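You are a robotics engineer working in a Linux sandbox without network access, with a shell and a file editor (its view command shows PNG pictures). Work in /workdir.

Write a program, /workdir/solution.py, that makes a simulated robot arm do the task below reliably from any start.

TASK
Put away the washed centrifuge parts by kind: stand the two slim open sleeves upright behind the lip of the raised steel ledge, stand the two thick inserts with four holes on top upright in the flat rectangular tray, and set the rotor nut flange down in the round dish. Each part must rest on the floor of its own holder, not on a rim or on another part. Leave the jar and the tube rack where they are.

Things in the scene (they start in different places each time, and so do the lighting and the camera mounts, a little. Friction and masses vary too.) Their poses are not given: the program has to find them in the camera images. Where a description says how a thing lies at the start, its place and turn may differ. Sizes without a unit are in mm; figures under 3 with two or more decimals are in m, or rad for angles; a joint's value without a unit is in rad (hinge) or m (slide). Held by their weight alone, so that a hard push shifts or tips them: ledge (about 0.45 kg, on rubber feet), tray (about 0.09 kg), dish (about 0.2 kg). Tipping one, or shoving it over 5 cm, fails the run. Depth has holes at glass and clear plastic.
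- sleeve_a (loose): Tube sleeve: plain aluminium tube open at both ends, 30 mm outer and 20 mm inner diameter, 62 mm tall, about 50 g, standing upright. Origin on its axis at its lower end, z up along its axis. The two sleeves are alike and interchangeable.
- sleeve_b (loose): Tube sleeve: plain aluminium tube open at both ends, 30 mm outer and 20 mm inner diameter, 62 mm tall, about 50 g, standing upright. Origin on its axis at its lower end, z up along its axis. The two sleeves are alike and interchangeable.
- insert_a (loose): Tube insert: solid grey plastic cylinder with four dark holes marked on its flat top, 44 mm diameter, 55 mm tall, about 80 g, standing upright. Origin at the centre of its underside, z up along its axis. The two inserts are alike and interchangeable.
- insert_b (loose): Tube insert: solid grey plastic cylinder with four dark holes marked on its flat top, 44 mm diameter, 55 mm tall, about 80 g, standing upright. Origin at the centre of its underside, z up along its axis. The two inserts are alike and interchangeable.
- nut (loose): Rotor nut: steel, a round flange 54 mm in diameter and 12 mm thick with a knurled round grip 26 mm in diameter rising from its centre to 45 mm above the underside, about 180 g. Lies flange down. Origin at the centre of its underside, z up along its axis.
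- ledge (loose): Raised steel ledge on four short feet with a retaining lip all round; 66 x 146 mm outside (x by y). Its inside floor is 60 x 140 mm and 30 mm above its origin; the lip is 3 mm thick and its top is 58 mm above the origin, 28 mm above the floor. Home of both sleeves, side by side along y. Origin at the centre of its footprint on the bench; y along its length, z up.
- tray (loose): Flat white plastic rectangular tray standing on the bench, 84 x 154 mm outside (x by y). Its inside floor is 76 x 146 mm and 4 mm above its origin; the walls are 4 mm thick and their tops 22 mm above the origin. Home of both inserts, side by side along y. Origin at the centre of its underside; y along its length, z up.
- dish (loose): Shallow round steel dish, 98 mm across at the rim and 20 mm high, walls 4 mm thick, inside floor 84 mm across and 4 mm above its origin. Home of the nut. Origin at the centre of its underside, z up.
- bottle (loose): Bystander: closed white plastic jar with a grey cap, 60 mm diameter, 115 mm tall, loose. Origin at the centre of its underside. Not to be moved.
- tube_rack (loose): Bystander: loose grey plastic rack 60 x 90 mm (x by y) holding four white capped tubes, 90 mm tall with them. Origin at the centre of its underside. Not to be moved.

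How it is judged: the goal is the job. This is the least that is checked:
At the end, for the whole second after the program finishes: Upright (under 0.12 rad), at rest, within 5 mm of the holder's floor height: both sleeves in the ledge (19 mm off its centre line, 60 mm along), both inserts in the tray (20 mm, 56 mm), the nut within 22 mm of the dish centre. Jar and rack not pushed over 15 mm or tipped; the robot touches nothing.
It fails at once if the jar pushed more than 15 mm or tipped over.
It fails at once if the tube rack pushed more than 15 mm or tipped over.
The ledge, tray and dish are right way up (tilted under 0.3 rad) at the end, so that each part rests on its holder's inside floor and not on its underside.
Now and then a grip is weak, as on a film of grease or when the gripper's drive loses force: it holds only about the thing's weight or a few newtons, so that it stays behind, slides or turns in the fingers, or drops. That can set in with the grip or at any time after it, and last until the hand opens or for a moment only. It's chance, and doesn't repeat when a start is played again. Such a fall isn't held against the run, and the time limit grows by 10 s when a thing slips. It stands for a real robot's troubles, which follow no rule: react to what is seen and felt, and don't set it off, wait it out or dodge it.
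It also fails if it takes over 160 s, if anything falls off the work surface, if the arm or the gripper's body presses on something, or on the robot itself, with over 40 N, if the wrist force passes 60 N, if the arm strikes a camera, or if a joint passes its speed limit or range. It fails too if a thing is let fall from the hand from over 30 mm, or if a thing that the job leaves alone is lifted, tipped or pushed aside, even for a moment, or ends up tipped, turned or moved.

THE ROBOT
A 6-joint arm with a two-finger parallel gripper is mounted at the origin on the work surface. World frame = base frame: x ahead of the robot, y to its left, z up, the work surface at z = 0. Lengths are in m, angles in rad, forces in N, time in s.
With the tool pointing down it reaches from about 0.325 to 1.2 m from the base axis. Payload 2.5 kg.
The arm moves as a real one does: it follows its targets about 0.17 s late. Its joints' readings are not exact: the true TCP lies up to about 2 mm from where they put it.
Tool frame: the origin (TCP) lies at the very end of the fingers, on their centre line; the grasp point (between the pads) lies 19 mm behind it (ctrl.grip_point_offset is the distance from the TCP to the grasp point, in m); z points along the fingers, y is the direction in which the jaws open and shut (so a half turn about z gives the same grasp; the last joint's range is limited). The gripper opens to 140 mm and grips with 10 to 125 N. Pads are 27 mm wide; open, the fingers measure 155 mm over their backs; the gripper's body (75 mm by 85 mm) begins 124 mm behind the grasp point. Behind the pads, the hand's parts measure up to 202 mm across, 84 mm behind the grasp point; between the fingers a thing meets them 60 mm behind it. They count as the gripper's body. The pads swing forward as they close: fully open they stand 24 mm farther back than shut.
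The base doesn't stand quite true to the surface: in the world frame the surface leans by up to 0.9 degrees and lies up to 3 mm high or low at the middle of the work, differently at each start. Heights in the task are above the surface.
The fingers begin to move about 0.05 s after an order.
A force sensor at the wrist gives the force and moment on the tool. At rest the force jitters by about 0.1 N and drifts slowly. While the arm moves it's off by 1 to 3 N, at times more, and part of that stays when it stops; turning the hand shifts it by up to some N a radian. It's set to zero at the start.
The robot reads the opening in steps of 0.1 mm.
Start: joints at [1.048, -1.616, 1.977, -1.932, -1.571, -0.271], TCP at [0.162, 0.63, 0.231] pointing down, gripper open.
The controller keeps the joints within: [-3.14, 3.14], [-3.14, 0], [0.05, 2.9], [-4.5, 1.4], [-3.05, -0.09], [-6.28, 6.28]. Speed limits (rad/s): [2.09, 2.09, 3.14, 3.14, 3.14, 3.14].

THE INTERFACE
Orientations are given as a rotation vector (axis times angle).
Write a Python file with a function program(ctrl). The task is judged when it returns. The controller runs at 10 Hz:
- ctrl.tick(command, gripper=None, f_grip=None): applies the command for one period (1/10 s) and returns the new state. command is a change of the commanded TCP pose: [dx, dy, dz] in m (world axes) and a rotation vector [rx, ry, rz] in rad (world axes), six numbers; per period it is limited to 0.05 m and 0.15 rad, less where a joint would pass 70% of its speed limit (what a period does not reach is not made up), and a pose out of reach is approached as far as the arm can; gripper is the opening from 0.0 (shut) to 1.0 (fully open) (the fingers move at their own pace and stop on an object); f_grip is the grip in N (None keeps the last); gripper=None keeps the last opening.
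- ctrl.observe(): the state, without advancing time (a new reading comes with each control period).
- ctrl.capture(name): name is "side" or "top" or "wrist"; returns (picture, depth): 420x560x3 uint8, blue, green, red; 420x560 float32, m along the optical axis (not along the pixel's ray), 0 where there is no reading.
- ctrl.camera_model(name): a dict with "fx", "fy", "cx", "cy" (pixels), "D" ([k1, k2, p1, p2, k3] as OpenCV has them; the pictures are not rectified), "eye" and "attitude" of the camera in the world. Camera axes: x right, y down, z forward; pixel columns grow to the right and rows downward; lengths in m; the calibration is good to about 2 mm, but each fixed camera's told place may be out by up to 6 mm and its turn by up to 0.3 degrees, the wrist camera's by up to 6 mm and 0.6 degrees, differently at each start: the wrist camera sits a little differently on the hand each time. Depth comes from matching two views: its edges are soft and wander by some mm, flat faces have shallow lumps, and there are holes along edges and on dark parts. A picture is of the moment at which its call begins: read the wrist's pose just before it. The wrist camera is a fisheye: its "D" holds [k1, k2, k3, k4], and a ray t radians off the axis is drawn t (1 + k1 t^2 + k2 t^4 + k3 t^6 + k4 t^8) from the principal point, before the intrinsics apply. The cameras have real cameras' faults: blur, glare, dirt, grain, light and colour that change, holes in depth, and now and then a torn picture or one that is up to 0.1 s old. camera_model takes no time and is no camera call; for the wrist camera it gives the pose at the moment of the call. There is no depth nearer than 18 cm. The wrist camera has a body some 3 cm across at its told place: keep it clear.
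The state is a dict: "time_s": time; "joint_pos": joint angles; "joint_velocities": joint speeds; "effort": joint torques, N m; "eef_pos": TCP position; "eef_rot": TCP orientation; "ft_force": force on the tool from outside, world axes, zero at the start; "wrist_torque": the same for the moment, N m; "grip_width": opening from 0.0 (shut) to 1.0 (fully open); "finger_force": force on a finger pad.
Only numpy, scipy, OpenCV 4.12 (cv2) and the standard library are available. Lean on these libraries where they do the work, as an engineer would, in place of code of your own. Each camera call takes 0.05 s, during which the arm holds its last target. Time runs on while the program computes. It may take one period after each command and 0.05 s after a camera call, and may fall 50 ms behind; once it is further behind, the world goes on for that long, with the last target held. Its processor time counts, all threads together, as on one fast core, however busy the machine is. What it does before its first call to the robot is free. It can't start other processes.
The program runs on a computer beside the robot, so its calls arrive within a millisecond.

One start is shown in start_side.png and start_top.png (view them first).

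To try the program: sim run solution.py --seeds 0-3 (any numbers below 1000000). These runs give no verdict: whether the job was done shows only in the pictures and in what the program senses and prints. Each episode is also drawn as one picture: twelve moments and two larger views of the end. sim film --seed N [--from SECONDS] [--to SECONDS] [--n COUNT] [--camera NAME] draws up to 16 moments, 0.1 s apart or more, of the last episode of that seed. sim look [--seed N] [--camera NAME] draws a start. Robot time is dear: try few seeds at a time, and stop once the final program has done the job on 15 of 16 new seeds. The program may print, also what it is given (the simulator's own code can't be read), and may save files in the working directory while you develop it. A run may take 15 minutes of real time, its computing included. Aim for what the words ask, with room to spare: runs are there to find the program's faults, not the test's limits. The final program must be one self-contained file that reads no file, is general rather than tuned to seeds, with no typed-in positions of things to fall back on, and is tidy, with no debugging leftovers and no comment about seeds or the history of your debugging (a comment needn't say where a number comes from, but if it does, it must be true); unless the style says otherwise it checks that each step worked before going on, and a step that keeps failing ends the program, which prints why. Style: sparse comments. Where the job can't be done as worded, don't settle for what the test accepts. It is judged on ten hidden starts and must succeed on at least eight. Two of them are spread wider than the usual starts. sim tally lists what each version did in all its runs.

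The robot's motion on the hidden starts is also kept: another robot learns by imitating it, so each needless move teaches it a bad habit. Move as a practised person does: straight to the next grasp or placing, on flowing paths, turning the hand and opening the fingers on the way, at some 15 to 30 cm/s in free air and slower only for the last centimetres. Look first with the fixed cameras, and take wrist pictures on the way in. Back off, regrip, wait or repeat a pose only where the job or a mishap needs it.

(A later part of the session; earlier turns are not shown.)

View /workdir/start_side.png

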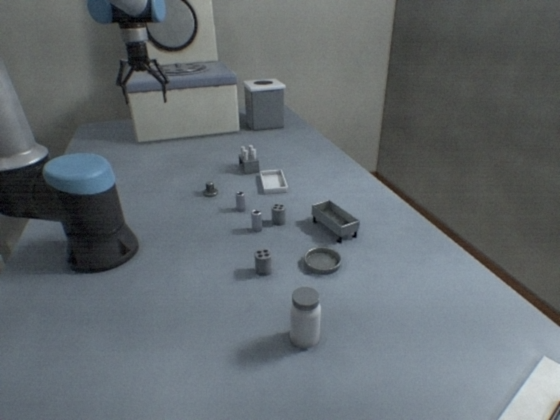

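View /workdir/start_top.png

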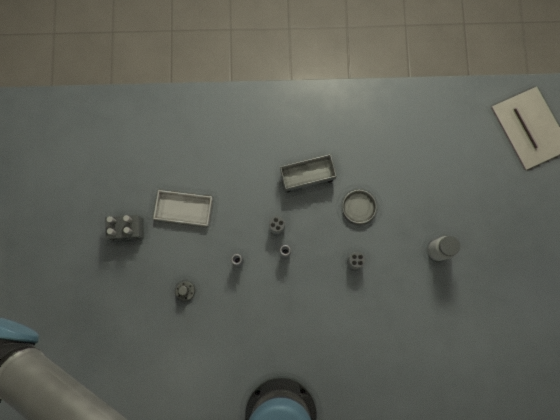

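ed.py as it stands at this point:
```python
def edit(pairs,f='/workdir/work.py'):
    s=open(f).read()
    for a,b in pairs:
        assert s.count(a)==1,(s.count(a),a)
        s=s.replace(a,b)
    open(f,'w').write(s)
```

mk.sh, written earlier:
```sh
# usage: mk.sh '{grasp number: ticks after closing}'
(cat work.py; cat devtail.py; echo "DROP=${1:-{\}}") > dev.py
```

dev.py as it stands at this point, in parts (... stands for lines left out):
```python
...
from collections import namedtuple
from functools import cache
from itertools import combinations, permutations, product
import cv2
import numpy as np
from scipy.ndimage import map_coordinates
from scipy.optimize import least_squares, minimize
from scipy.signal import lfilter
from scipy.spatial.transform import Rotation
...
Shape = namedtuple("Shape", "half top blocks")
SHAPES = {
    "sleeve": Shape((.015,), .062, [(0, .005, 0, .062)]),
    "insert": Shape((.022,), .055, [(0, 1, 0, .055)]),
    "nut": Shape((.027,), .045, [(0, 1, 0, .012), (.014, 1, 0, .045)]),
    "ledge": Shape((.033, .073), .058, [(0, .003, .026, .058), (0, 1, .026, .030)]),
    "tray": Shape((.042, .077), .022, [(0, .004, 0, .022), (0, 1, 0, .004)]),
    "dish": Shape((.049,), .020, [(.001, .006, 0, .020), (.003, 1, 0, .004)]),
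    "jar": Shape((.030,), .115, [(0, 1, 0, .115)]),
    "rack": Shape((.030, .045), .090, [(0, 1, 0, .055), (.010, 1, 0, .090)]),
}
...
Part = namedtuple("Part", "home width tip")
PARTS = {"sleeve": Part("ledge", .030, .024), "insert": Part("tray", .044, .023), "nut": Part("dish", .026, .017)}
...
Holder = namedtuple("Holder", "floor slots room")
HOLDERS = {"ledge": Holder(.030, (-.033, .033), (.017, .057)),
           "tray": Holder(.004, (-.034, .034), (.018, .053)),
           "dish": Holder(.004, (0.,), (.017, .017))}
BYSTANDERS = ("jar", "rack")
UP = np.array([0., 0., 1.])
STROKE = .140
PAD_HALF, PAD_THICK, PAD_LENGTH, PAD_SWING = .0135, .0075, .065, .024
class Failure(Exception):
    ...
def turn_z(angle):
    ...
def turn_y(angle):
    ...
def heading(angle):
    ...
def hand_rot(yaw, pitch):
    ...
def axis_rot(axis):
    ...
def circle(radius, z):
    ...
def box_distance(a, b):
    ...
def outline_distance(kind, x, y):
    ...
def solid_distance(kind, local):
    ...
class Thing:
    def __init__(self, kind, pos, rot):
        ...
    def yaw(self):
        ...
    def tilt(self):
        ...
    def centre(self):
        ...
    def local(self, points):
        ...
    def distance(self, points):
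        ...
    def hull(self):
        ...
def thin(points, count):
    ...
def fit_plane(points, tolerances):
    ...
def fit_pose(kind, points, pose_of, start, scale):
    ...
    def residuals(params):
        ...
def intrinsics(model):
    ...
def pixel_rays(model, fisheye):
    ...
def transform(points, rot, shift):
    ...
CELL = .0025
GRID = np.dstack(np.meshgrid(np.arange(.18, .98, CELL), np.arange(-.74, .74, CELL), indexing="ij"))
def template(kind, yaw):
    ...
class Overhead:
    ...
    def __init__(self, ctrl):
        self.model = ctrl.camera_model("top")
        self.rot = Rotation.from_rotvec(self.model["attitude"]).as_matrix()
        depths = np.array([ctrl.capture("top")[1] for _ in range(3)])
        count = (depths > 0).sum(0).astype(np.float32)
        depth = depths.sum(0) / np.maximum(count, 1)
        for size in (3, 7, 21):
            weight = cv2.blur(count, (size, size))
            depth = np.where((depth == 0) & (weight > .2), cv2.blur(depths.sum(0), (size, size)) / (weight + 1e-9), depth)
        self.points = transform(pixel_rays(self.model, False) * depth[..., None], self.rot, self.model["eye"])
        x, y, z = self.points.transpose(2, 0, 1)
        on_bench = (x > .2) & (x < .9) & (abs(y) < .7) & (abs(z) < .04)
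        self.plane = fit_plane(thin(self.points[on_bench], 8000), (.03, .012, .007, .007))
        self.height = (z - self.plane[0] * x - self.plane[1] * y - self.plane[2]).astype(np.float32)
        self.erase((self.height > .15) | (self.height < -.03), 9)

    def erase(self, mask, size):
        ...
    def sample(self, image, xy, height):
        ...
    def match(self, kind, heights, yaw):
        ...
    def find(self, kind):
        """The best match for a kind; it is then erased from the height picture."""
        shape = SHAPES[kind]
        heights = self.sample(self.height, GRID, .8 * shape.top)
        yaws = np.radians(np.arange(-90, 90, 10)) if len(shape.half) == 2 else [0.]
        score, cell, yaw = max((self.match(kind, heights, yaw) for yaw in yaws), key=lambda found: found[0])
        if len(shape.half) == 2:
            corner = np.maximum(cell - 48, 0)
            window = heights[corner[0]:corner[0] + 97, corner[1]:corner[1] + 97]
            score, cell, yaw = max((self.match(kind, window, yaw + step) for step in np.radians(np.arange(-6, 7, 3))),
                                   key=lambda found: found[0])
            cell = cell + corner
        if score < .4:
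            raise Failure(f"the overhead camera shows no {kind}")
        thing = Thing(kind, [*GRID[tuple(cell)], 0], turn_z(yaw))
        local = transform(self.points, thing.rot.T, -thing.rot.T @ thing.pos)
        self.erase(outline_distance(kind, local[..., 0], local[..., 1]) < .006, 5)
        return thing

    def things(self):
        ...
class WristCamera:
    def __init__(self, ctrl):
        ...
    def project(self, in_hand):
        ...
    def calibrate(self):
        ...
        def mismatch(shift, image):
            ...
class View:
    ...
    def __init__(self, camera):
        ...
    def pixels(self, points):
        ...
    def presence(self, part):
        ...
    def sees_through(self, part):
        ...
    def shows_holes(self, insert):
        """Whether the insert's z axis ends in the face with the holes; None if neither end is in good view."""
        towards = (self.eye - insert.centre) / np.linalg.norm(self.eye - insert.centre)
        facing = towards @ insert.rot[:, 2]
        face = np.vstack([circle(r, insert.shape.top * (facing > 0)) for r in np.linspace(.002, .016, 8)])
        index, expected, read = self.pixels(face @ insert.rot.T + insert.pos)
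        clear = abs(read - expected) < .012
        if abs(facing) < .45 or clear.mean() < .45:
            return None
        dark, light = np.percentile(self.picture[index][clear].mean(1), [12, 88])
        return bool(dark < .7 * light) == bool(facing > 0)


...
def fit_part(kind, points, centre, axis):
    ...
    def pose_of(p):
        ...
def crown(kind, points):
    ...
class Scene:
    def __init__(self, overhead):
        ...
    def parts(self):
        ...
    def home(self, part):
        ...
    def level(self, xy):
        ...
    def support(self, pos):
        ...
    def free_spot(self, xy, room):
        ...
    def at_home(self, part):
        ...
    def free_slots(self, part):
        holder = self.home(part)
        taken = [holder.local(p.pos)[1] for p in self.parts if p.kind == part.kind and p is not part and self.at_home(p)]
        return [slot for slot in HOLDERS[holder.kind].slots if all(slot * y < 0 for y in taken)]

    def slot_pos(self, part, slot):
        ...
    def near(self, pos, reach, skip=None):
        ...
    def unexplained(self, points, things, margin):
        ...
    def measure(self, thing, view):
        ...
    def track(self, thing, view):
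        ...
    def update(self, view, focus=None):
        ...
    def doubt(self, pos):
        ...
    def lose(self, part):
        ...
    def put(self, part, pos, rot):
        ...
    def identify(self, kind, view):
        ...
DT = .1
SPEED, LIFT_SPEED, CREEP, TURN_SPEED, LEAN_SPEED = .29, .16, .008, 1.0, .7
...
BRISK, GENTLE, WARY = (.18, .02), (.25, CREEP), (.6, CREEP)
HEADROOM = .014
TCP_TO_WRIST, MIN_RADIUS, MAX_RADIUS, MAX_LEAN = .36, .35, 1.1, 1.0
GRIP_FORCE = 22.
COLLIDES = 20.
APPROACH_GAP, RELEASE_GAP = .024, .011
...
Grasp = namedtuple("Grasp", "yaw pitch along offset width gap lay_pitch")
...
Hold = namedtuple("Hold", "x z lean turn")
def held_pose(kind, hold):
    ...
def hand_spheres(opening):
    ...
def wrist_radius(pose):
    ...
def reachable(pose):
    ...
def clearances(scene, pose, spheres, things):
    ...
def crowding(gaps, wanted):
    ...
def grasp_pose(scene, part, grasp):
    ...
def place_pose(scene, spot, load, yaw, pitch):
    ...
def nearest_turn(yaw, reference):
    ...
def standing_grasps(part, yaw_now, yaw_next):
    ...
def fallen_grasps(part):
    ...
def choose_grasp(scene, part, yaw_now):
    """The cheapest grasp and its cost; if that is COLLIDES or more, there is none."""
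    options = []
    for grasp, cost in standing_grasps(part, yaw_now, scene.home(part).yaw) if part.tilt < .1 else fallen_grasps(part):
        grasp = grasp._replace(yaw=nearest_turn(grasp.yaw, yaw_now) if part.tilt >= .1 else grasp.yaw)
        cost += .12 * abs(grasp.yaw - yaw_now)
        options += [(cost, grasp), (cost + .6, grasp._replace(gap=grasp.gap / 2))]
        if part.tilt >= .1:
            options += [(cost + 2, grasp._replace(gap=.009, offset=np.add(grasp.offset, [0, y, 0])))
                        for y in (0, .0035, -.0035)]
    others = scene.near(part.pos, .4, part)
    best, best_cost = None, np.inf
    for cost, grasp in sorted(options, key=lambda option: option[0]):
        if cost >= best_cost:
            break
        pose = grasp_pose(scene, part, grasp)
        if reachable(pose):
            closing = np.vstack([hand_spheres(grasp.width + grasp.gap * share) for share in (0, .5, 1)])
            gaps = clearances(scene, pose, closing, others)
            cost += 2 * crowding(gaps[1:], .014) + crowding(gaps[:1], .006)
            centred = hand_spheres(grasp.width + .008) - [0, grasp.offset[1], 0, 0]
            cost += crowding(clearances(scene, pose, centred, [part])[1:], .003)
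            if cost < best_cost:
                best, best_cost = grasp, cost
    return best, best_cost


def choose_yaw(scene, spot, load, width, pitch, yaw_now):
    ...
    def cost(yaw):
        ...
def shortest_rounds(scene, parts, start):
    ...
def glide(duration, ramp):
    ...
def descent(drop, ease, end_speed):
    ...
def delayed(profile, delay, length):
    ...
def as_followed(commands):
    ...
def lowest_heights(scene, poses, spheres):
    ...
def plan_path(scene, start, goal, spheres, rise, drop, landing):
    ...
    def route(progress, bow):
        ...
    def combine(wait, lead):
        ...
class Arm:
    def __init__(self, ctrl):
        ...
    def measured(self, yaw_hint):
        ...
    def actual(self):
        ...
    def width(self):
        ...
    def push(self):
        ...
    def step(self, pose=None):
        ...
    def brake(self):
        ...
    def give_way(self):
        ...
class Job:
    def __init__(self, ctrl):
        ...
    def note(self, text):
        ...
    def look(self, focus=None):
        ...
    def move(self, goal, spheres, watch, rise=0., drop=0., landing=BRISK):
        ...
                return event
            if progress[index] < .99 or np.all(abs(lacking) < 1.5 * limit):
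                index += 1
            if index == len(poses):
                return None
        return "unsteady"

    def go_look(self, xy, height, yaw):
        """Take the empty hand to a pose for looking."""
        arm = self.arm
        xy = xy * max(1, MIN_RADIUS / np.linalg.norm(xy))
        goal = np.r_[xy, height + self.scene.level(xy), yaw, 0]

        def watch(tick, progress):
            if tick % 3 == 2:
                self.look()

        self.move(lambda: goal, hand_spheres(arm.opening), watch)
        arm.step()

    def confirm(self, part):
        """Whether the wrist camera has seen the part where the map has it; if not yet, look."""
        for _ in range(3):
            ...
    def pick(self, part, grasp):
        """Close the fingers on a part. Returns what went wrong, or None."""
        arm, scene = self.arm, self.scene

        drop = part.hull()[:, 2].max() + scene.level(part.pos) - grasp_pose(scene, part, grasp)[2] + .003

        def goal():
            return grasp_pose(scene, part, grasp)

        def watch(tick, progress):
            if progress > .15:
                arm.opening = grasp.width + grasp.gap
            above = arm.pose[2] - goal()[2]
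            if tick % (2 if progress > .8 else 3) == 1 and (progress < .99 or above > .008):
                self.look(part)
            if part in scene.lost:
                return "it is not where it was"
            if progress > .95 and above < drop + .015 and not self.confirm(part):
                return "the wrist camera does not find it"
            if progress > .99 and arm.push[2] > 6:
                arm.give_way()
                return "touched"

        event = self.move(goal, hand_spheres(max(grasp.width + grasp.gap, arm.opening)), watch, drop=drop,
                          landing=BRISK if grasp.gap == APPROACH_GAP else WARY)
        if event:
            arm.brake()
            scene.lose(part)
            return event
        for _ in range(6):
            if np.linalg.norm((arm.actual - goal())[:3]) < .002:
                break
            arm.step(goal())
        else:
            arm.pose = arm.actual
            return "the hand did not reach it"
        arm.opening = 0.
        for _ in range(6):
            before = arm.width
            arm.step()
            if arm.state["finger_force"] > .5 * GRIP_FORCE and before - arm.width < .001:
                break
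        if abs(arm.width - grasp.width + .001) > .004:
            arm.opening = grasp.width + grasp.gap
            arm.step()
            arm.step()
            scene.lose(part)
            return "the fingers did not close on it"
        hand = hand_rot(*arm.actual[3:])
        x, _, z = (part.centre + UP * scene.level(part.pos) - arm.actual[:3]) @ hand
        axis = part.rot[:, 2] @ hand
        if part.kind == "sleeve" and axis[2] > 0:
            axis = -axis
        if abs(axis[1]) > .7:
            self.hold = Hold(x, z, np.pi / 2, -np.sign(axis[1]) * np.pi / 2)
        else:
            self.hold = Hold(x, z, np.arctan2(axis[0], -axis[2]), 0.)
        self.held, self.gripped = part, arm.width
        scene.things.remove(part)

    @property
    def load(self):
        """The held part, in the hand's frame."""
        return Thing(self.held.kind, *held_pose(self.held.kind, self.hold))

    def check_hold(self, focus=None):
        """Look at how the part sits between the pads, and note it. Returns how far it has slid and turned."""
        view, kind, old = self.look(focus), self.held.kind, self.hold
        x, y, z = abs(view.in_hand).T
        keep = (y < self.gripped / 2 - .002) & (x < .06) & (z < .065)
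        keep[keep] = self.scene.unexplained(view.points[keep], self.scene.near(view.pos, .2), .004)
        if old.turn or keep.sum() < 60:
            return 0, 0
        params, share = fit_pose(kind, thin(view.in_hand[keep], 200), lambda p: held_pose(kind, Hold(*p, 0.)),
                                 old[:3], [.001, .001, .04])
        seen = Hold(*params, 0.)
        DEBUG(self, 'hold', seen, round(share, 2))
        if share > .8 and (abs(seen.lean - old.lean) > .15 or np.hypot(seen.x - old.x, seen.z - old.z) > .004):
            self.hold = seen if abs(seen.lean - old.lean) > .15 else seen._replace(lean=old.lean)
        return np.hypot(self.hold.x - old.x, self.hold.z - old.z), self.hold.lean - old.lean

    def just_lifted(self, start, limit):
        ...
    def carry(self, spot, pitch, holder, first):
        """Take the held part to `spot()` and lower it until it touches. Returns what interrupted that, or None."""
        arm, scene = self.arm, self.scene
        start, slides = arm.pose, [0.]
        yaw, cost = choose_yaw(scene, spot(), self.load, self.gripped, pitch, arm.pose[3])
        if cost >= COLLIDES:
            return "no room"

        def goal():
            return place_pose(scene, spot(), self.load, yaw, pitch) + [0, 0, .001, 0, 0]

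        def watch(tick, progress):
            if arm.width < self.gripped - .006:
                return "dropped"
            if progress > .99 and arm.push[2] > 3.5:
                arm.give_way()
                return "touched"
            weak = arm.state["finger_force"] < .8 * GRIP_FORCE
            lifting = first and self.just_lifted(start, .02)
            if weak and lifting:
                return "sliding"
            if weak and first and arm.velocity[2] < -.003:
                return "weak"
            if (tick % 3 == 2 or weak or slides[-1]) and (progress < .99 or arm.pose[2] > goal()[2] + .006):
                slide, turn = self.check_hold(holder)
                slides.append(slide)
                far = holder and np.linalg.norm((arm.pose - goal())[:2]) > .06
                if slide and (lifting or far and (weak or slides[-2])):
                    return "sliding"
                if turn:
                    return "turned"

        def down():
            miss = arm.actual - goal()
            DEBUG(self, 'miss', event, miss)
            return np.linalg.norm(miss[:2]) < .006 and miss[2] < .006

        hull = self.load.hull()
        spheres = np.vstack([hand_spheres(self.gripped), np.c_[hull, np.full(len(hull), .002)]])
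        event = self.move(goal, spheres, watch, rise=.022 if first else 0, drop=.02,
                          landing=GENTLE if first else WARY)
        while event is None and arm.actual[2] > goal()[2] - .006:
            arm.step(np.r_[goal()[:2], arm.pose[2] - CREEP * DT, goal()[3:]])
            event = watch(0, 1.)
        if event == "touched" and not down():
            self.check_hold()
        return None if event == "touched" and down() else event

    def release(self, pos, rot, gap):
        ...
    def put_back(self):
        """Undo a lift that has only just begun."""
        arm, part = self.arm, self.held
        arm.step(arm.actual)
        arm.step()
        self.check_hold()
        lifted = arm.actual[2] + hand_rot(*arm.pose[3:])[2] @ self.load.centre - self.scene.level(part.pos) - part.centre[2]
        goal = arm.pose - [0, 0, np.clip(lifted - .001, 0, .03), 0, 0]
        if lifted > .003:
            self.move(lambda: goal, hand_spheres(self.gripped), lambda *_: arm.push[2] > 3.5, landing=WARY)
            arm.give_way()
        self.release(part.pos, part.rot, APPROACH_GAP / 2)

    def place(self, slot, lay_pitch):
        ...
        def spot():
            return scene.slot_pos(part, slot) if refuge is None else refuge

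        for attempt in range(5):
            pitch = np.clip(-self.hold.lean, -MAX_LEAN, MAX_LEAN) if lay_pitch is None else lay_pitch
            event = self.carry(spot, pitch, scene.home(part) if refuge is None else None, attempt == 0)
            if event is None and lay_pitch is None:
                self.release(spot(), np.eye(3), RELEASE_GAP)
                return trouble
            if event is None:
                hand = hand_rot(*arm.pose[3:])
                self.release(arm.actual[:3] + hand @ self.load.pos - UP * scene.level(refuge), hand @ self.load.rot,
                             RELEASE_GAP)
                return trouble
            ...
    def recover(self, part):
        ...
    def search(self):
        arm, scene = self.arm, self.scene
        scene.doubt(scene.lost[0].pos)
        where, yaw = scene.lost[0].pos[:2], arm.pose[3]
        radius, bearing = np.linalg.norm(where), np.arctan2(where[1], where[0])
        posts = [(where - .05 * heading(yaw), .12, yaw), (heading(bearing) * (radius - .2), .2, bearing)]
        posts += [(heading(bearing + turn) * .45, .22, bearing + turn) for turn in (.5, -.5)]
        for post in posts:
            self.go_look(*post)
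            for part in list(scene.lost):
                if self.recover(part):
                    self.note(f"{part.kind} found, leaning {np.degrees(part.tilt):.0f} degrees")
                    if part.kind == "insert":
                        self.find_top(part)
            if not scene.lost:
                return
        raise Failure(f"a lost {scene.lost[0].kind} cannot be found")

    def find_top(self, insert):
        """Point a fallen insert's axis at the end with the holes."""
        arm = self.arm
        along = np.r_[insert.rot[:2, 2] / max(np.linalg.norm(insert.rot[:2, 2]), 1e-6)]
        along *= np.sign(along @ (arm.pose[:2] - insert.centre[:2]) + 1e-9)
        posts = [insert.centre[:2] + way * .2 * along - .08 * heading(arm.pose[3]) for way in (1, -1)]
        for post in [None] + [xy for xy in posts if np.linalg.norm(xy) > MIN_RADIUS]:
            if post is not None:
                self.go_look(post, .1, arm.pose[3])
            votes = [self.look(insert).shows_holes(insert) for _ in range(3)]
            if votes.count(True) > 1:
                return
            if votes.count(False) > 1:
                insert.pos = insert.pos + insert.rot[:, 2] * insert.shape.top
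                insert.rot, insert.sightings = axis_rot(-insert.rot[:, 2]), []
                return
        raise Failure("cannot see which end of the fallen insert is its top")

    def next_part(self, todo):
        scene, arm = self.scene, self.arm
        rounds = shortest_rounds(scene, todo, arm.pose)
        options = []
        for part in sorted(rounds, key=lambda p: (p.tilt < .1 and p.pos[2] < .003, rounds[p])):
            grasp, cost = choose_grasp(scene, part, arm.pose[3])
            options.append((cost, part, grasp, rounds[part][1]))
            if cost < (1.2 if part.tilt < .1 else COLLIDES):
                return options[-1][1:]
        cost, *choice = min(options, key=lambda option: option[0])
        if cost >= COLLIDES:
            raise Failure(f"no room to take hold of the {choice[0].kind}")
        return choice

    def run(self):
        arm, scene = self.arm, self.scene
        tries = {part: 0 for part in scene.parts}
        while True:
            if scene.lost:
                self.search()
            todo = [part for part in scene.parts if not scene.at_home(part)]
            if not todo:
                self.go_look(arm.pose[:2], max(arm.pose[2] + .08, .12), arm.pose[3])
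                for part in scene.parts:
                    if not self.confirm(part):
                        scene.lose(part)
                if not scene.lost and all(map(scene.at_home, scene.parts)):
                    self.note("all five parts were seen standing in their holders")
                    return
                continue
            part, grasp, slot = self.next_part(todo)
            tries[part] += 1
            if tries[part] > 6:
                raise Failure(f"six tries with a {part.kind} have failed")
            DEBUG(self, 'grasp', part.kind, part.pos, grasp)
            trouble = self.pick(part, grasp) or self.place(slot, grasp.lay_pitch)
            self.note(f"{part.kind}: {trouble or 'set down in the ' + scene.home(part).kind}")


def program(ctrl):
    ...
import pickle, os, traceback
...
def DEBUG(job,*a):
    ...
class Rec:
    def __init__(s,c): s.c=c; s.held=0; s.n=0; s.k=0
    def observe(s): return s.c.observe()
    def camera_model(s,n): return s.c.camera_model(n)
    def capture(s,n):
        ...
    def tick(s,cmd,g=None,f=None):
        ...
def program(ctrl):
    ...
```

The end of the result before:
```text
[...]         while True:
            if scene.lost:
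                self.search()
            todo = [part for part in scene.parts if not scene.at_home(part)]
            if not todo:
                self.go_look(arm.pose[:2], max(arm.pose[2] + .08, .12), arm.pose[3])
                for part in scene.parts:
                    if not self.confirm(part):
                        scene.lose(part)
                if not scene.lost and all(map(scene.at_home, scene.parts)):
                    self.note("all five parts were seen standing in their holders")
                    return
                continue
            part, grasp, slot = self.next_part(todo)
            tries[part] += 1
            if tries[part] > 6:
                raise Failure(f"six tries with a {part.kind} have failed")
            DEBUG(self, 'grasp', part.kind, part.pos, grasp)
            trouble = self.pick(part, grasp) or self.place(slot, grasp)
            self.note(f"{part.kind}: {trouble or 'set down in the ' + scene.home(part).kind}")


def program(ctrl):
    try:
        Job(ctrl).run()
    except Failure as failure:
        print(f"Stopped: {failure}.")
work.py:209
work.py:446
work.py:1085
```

```bash
cd /workdir; python3 - <<'E'
from ed import edit
edit([("GRID, .8 * shape.top)",'GRID, .055 if kind == "rack" else .8 * shape.top)'),
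("""            depth = np.where((depth == 0) & (weight > .2), cv2.blur(depths.sum(0), (size, size)) / (weight + 1e-9), depth)
""","""            filled = cv2.blur(depths.sum(0), (size, size)) / np.maximum(weight, .2)
            depth = np.where((depth == 0) & (weight > .2), filled, depth)
"""),
("""        taken = [holder.local(p.pos)[1] for p in self.parts if p.kind == part.kind and p is not part and self.at_home(p)]
""","""        twins = [p for p in self.parts if p.kind == part.kind and p is not part]
        taken = [holder.local(p.pos)[1] for p in twins if self.at_home(p)]
"""),
("""        lifted = arm.actual[2] + hand_rot(*arm.pose[3:])[2] @ self.load.centre - self.scene.level(part.pos) - part.centre[2]
""","""        lifted = self.load_on_map().centre[2] - part.centre[2]
"""),
("""                hand = hand_rot(*arm.pose[3:])
                self.release(arm.actual[:3] + hand @ self.load.pos - UP * scene.level(refuge), hand @ self.load.rot,
                             RELEASE_GAP)
""","""                laid = self.load_on_map()
                self.release(laid.pos, laid.rot, RELEASE_GAP)
"""),
("    def check_hold(","""    def load_on_map(self):
        pose, load = self.arm.actual, self.load
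        hand = hand_rot(*pose[3:])
        return Thing(load.kind, pose[:3] + hand @ load.pos - UP * self.scene.level(pose), hand @ load.rot)

    def check_hold("""),
("def go_look(self, xy, height, yaw):","def go_look(self, xy, height, yaw, rise=0.):"),
("""        goal = np.r_[xy, height + self.scene.level(xy), yaw, 0]
""","""        goal, spheres = np.r_[xy, 0, yaw, 0], hand_spheres(arm.opening)
        goal[2] = max(height + self.scene.level(xy), lowest_heights(self.scene, goal[None], spheres)[0])
"""),
("self.move(lambda: goal, hand_spheres(arm.opening), watch)","self.move(lambda: goal, spheres, watch, rise)"),
("""            self.go_look(*post)
""","""            clear = scene.level(arm.pose) + scene.support(arm.pose[:3]) + scene.lost[0].shape.top
            self.go_look(*post, rise=max(clear - arm.pose[2], 0))
"""),
("""        for part in sorted(rounds, key=lambda p: (p.tilt < .1 and p.pos[2] < .003, rounds[p])):
            grasp, cost = choose_grasp(scene, part, arm.pose[3])
            options.append((cost, part, grasp, rounds[part][1]))
            if cost < (1.2 if part.tilt < .1 else COLLIDES):
                return options[-1][1:]
""","""        upset = [p for p in todo if p.tilt > .1 or p.pos[2] > .003]
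        for part in sorted(rounds, key=lambda p: (p not in upset, rounds[p])):
            slot = rounds[part][1]
            grasp, cost = choose_grasp(scene, part, arm.pose[3])
            if any(np.linalg.norm((p.centre - scene.slot_pos(part, slot))[:2]) < .05 for p in upset if p is not part):
                cost += COLLIDES
            if cost < (COLLIDES if part in upset else 1.2):
                return part, grasp, slot
            options.append((cost, part, grasp, slot))
"""),
('''        scene.home(part).kind}")''' if 0 else """scene.home(part).kind}")
""","""scene.home(part).kind}")
            if part.kind == "insert" and grasp.pitch and not trouble:
                scene.lose(part)  # the search checks which end is up
"""),
("        arm, scene = self.arm, self.scene\n\n        drop","        arm, scene = self.arm, self.scene\n        drop"),
("along = np.r_[insert.rot[:2, 2] / max(np.linalg.norm(insert.rot[:2, 2]), 1e-6)]","along = insert.rot[:2, 2] / max(np.linalg.norm(insert.rot[:2, 2]), 1e-6)"),
("""        return bool(dark <""","""        print('holes', round(dark), round(light), round(facing, 2))  # DEBUG(
        return bool(dark <"""),
("""    for grasp, cost in standing_grasps(part, yaw_now, scene.home(part).yaw) if part.tilt < .1 else fallen_grasps(part):
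        grasp = grasp._replace(yaw=nearest_turn(grasp.yaw, yaw_now) if part.tilt >= .1 else grasp.yaw)
""","""    fallen = part.tilt > .1
    for grasp, cost in fallen_grasps(part) if fallen else standing_grasps(part, yaw_now, scene.home(part).yaw):
        if fallen:
            grasp = grasp._replace(yaw=nearest_turn(grasp.yaw, yaw_now))
"""),("        if part.tilt >= .1:\n            options","        if fallen:\n            options"),
])
E
sh mk.sh '{1:13,5:13}'; cat >> dev.py <<'E'
_fg=fallen_grasps; FORCE=[2]
def fallen_grasps(part):
    if abs(part.tilt-1.57)<.2 and part not in FORCE:
        FORCE.append(part); return [(g,c) for g,c in _fg(part) if g.width>.05]
    return _fg(part)
_ft=Job.find_top
def ft(self,p):
    _ft(self,p)
    if p in FORCE or abs(p.tilt-1.57)>.2 or FORCE[0]!=2: return
    FORCE[0]=1; print('   (flipping the answer)'); p.pos=p.pos+p.rot[:,2]*.055; p.rot,p.sightings=axis_rot(-p.rot[:,2]),[]
Job.find_top=ft
E
sim run dev.py --seeds 3; sim run dev.py --seeds 9
```

```text
seed 3: ran (66.44 s, 0.94 s of it while the program computed)
  peaks (forces smoothed over 0.04 s; joint_speed as a share of its limit): {'wrist_N': 15.46, 'joint_speed': 0.51}
  printed:
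       (injected drop)
      5.6 s  insert: it slipped out of the fingers
      6.6 s  insert found, leaning 89 degrees
    holes 45 71 0.55
    holes 44 73 0.56
    holes 42 69 0.56
       (flipping the answer)
     12.6 s  insert: the grip was weak, so it was put back
     20.1 s  insert: set down in the tray
     22.4 s  insert found, leaning 0 degrees
    holes 25 85 0.99
    holes 26 92 0.99
    holes 28 96 0.99
     30.2 s  insert: set down in the tray
       (injected drop)
     34.6 s  sleeve: it slipped out of the fingers
     35.5 s  sleeve found, leaning 90 degrees
     40.2 s  sleeve: moved to where it can be stood up
     48.0 s  sleeve: set down in the ledge
     56.1 s  nut: set down in the dish
     63.4 s  sleeve: set down in the ledge
     64.6 s  all five parts were seen standing in their holders
    i[ 1 34  4] i[  1 -34   4] s[-7 30 30] n[ 1 -1  4] s[  1 -34  30]
    /workdir/logs/70825.pkl
seed 3 drawn, picture: /workdir/pics/film_33_3.png
1 run
seed 9: ran (40.06 s, 1.16 s of it while the program computed)
  peaks (forces smoothed over 0.04 s; joint_speed as a share of its limit): {'wrist_N': 22.7, 'joint_speed': 0.42}
  printed:
       (injected drop)
      5.7 s  insert: it slipped out of the fingers
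      6.8 s  insert found, leaning 90 degrees
    holes 70 80 0.54
    holes 73 80 0.55
    holes 76 86 0.55
       (flipping the answer)
     14.8 s  insert: moved to where it can be stood up
     23.0 s  insert: set down in the tray
     25.6 s  insert found, leaning 0 degrees
    holes 138 162 1.0
    holes 136 160 1.0
    holes 140 164 1.0
     27.5 s  insert: the wrist camera does not find it
     29.8 s  insert found, leaning 0 degrees
    holes 145 153 1.0
    holes 150 160 1.0
    holes 153 160 1.0
     31.7 s  insert: the wrist camera does not find it
     33.8 s  insert found, leaning 0 degrees
    holes 154 161 0.99
    holes 150 160 0.99
    holes 154 162 1.0
     35.8 s  insert: the wrist camera does not find it
     37.9 s  insert found, leaning 0 degrees
    holes 153 161 1.0
    holes 151 158 1.0
    holes 152 160 1.0
    Stopped: six tries with a insert have failed
    s[-175  189    0] s[-50 512   0] n[-163 -219    0] i[-154 -142    0] i[ 0 32 59]
    /workdir/logs/3257.pkl
seed 9 drawn, picture: /workdir/pics/film_34_9.png
1 run
```

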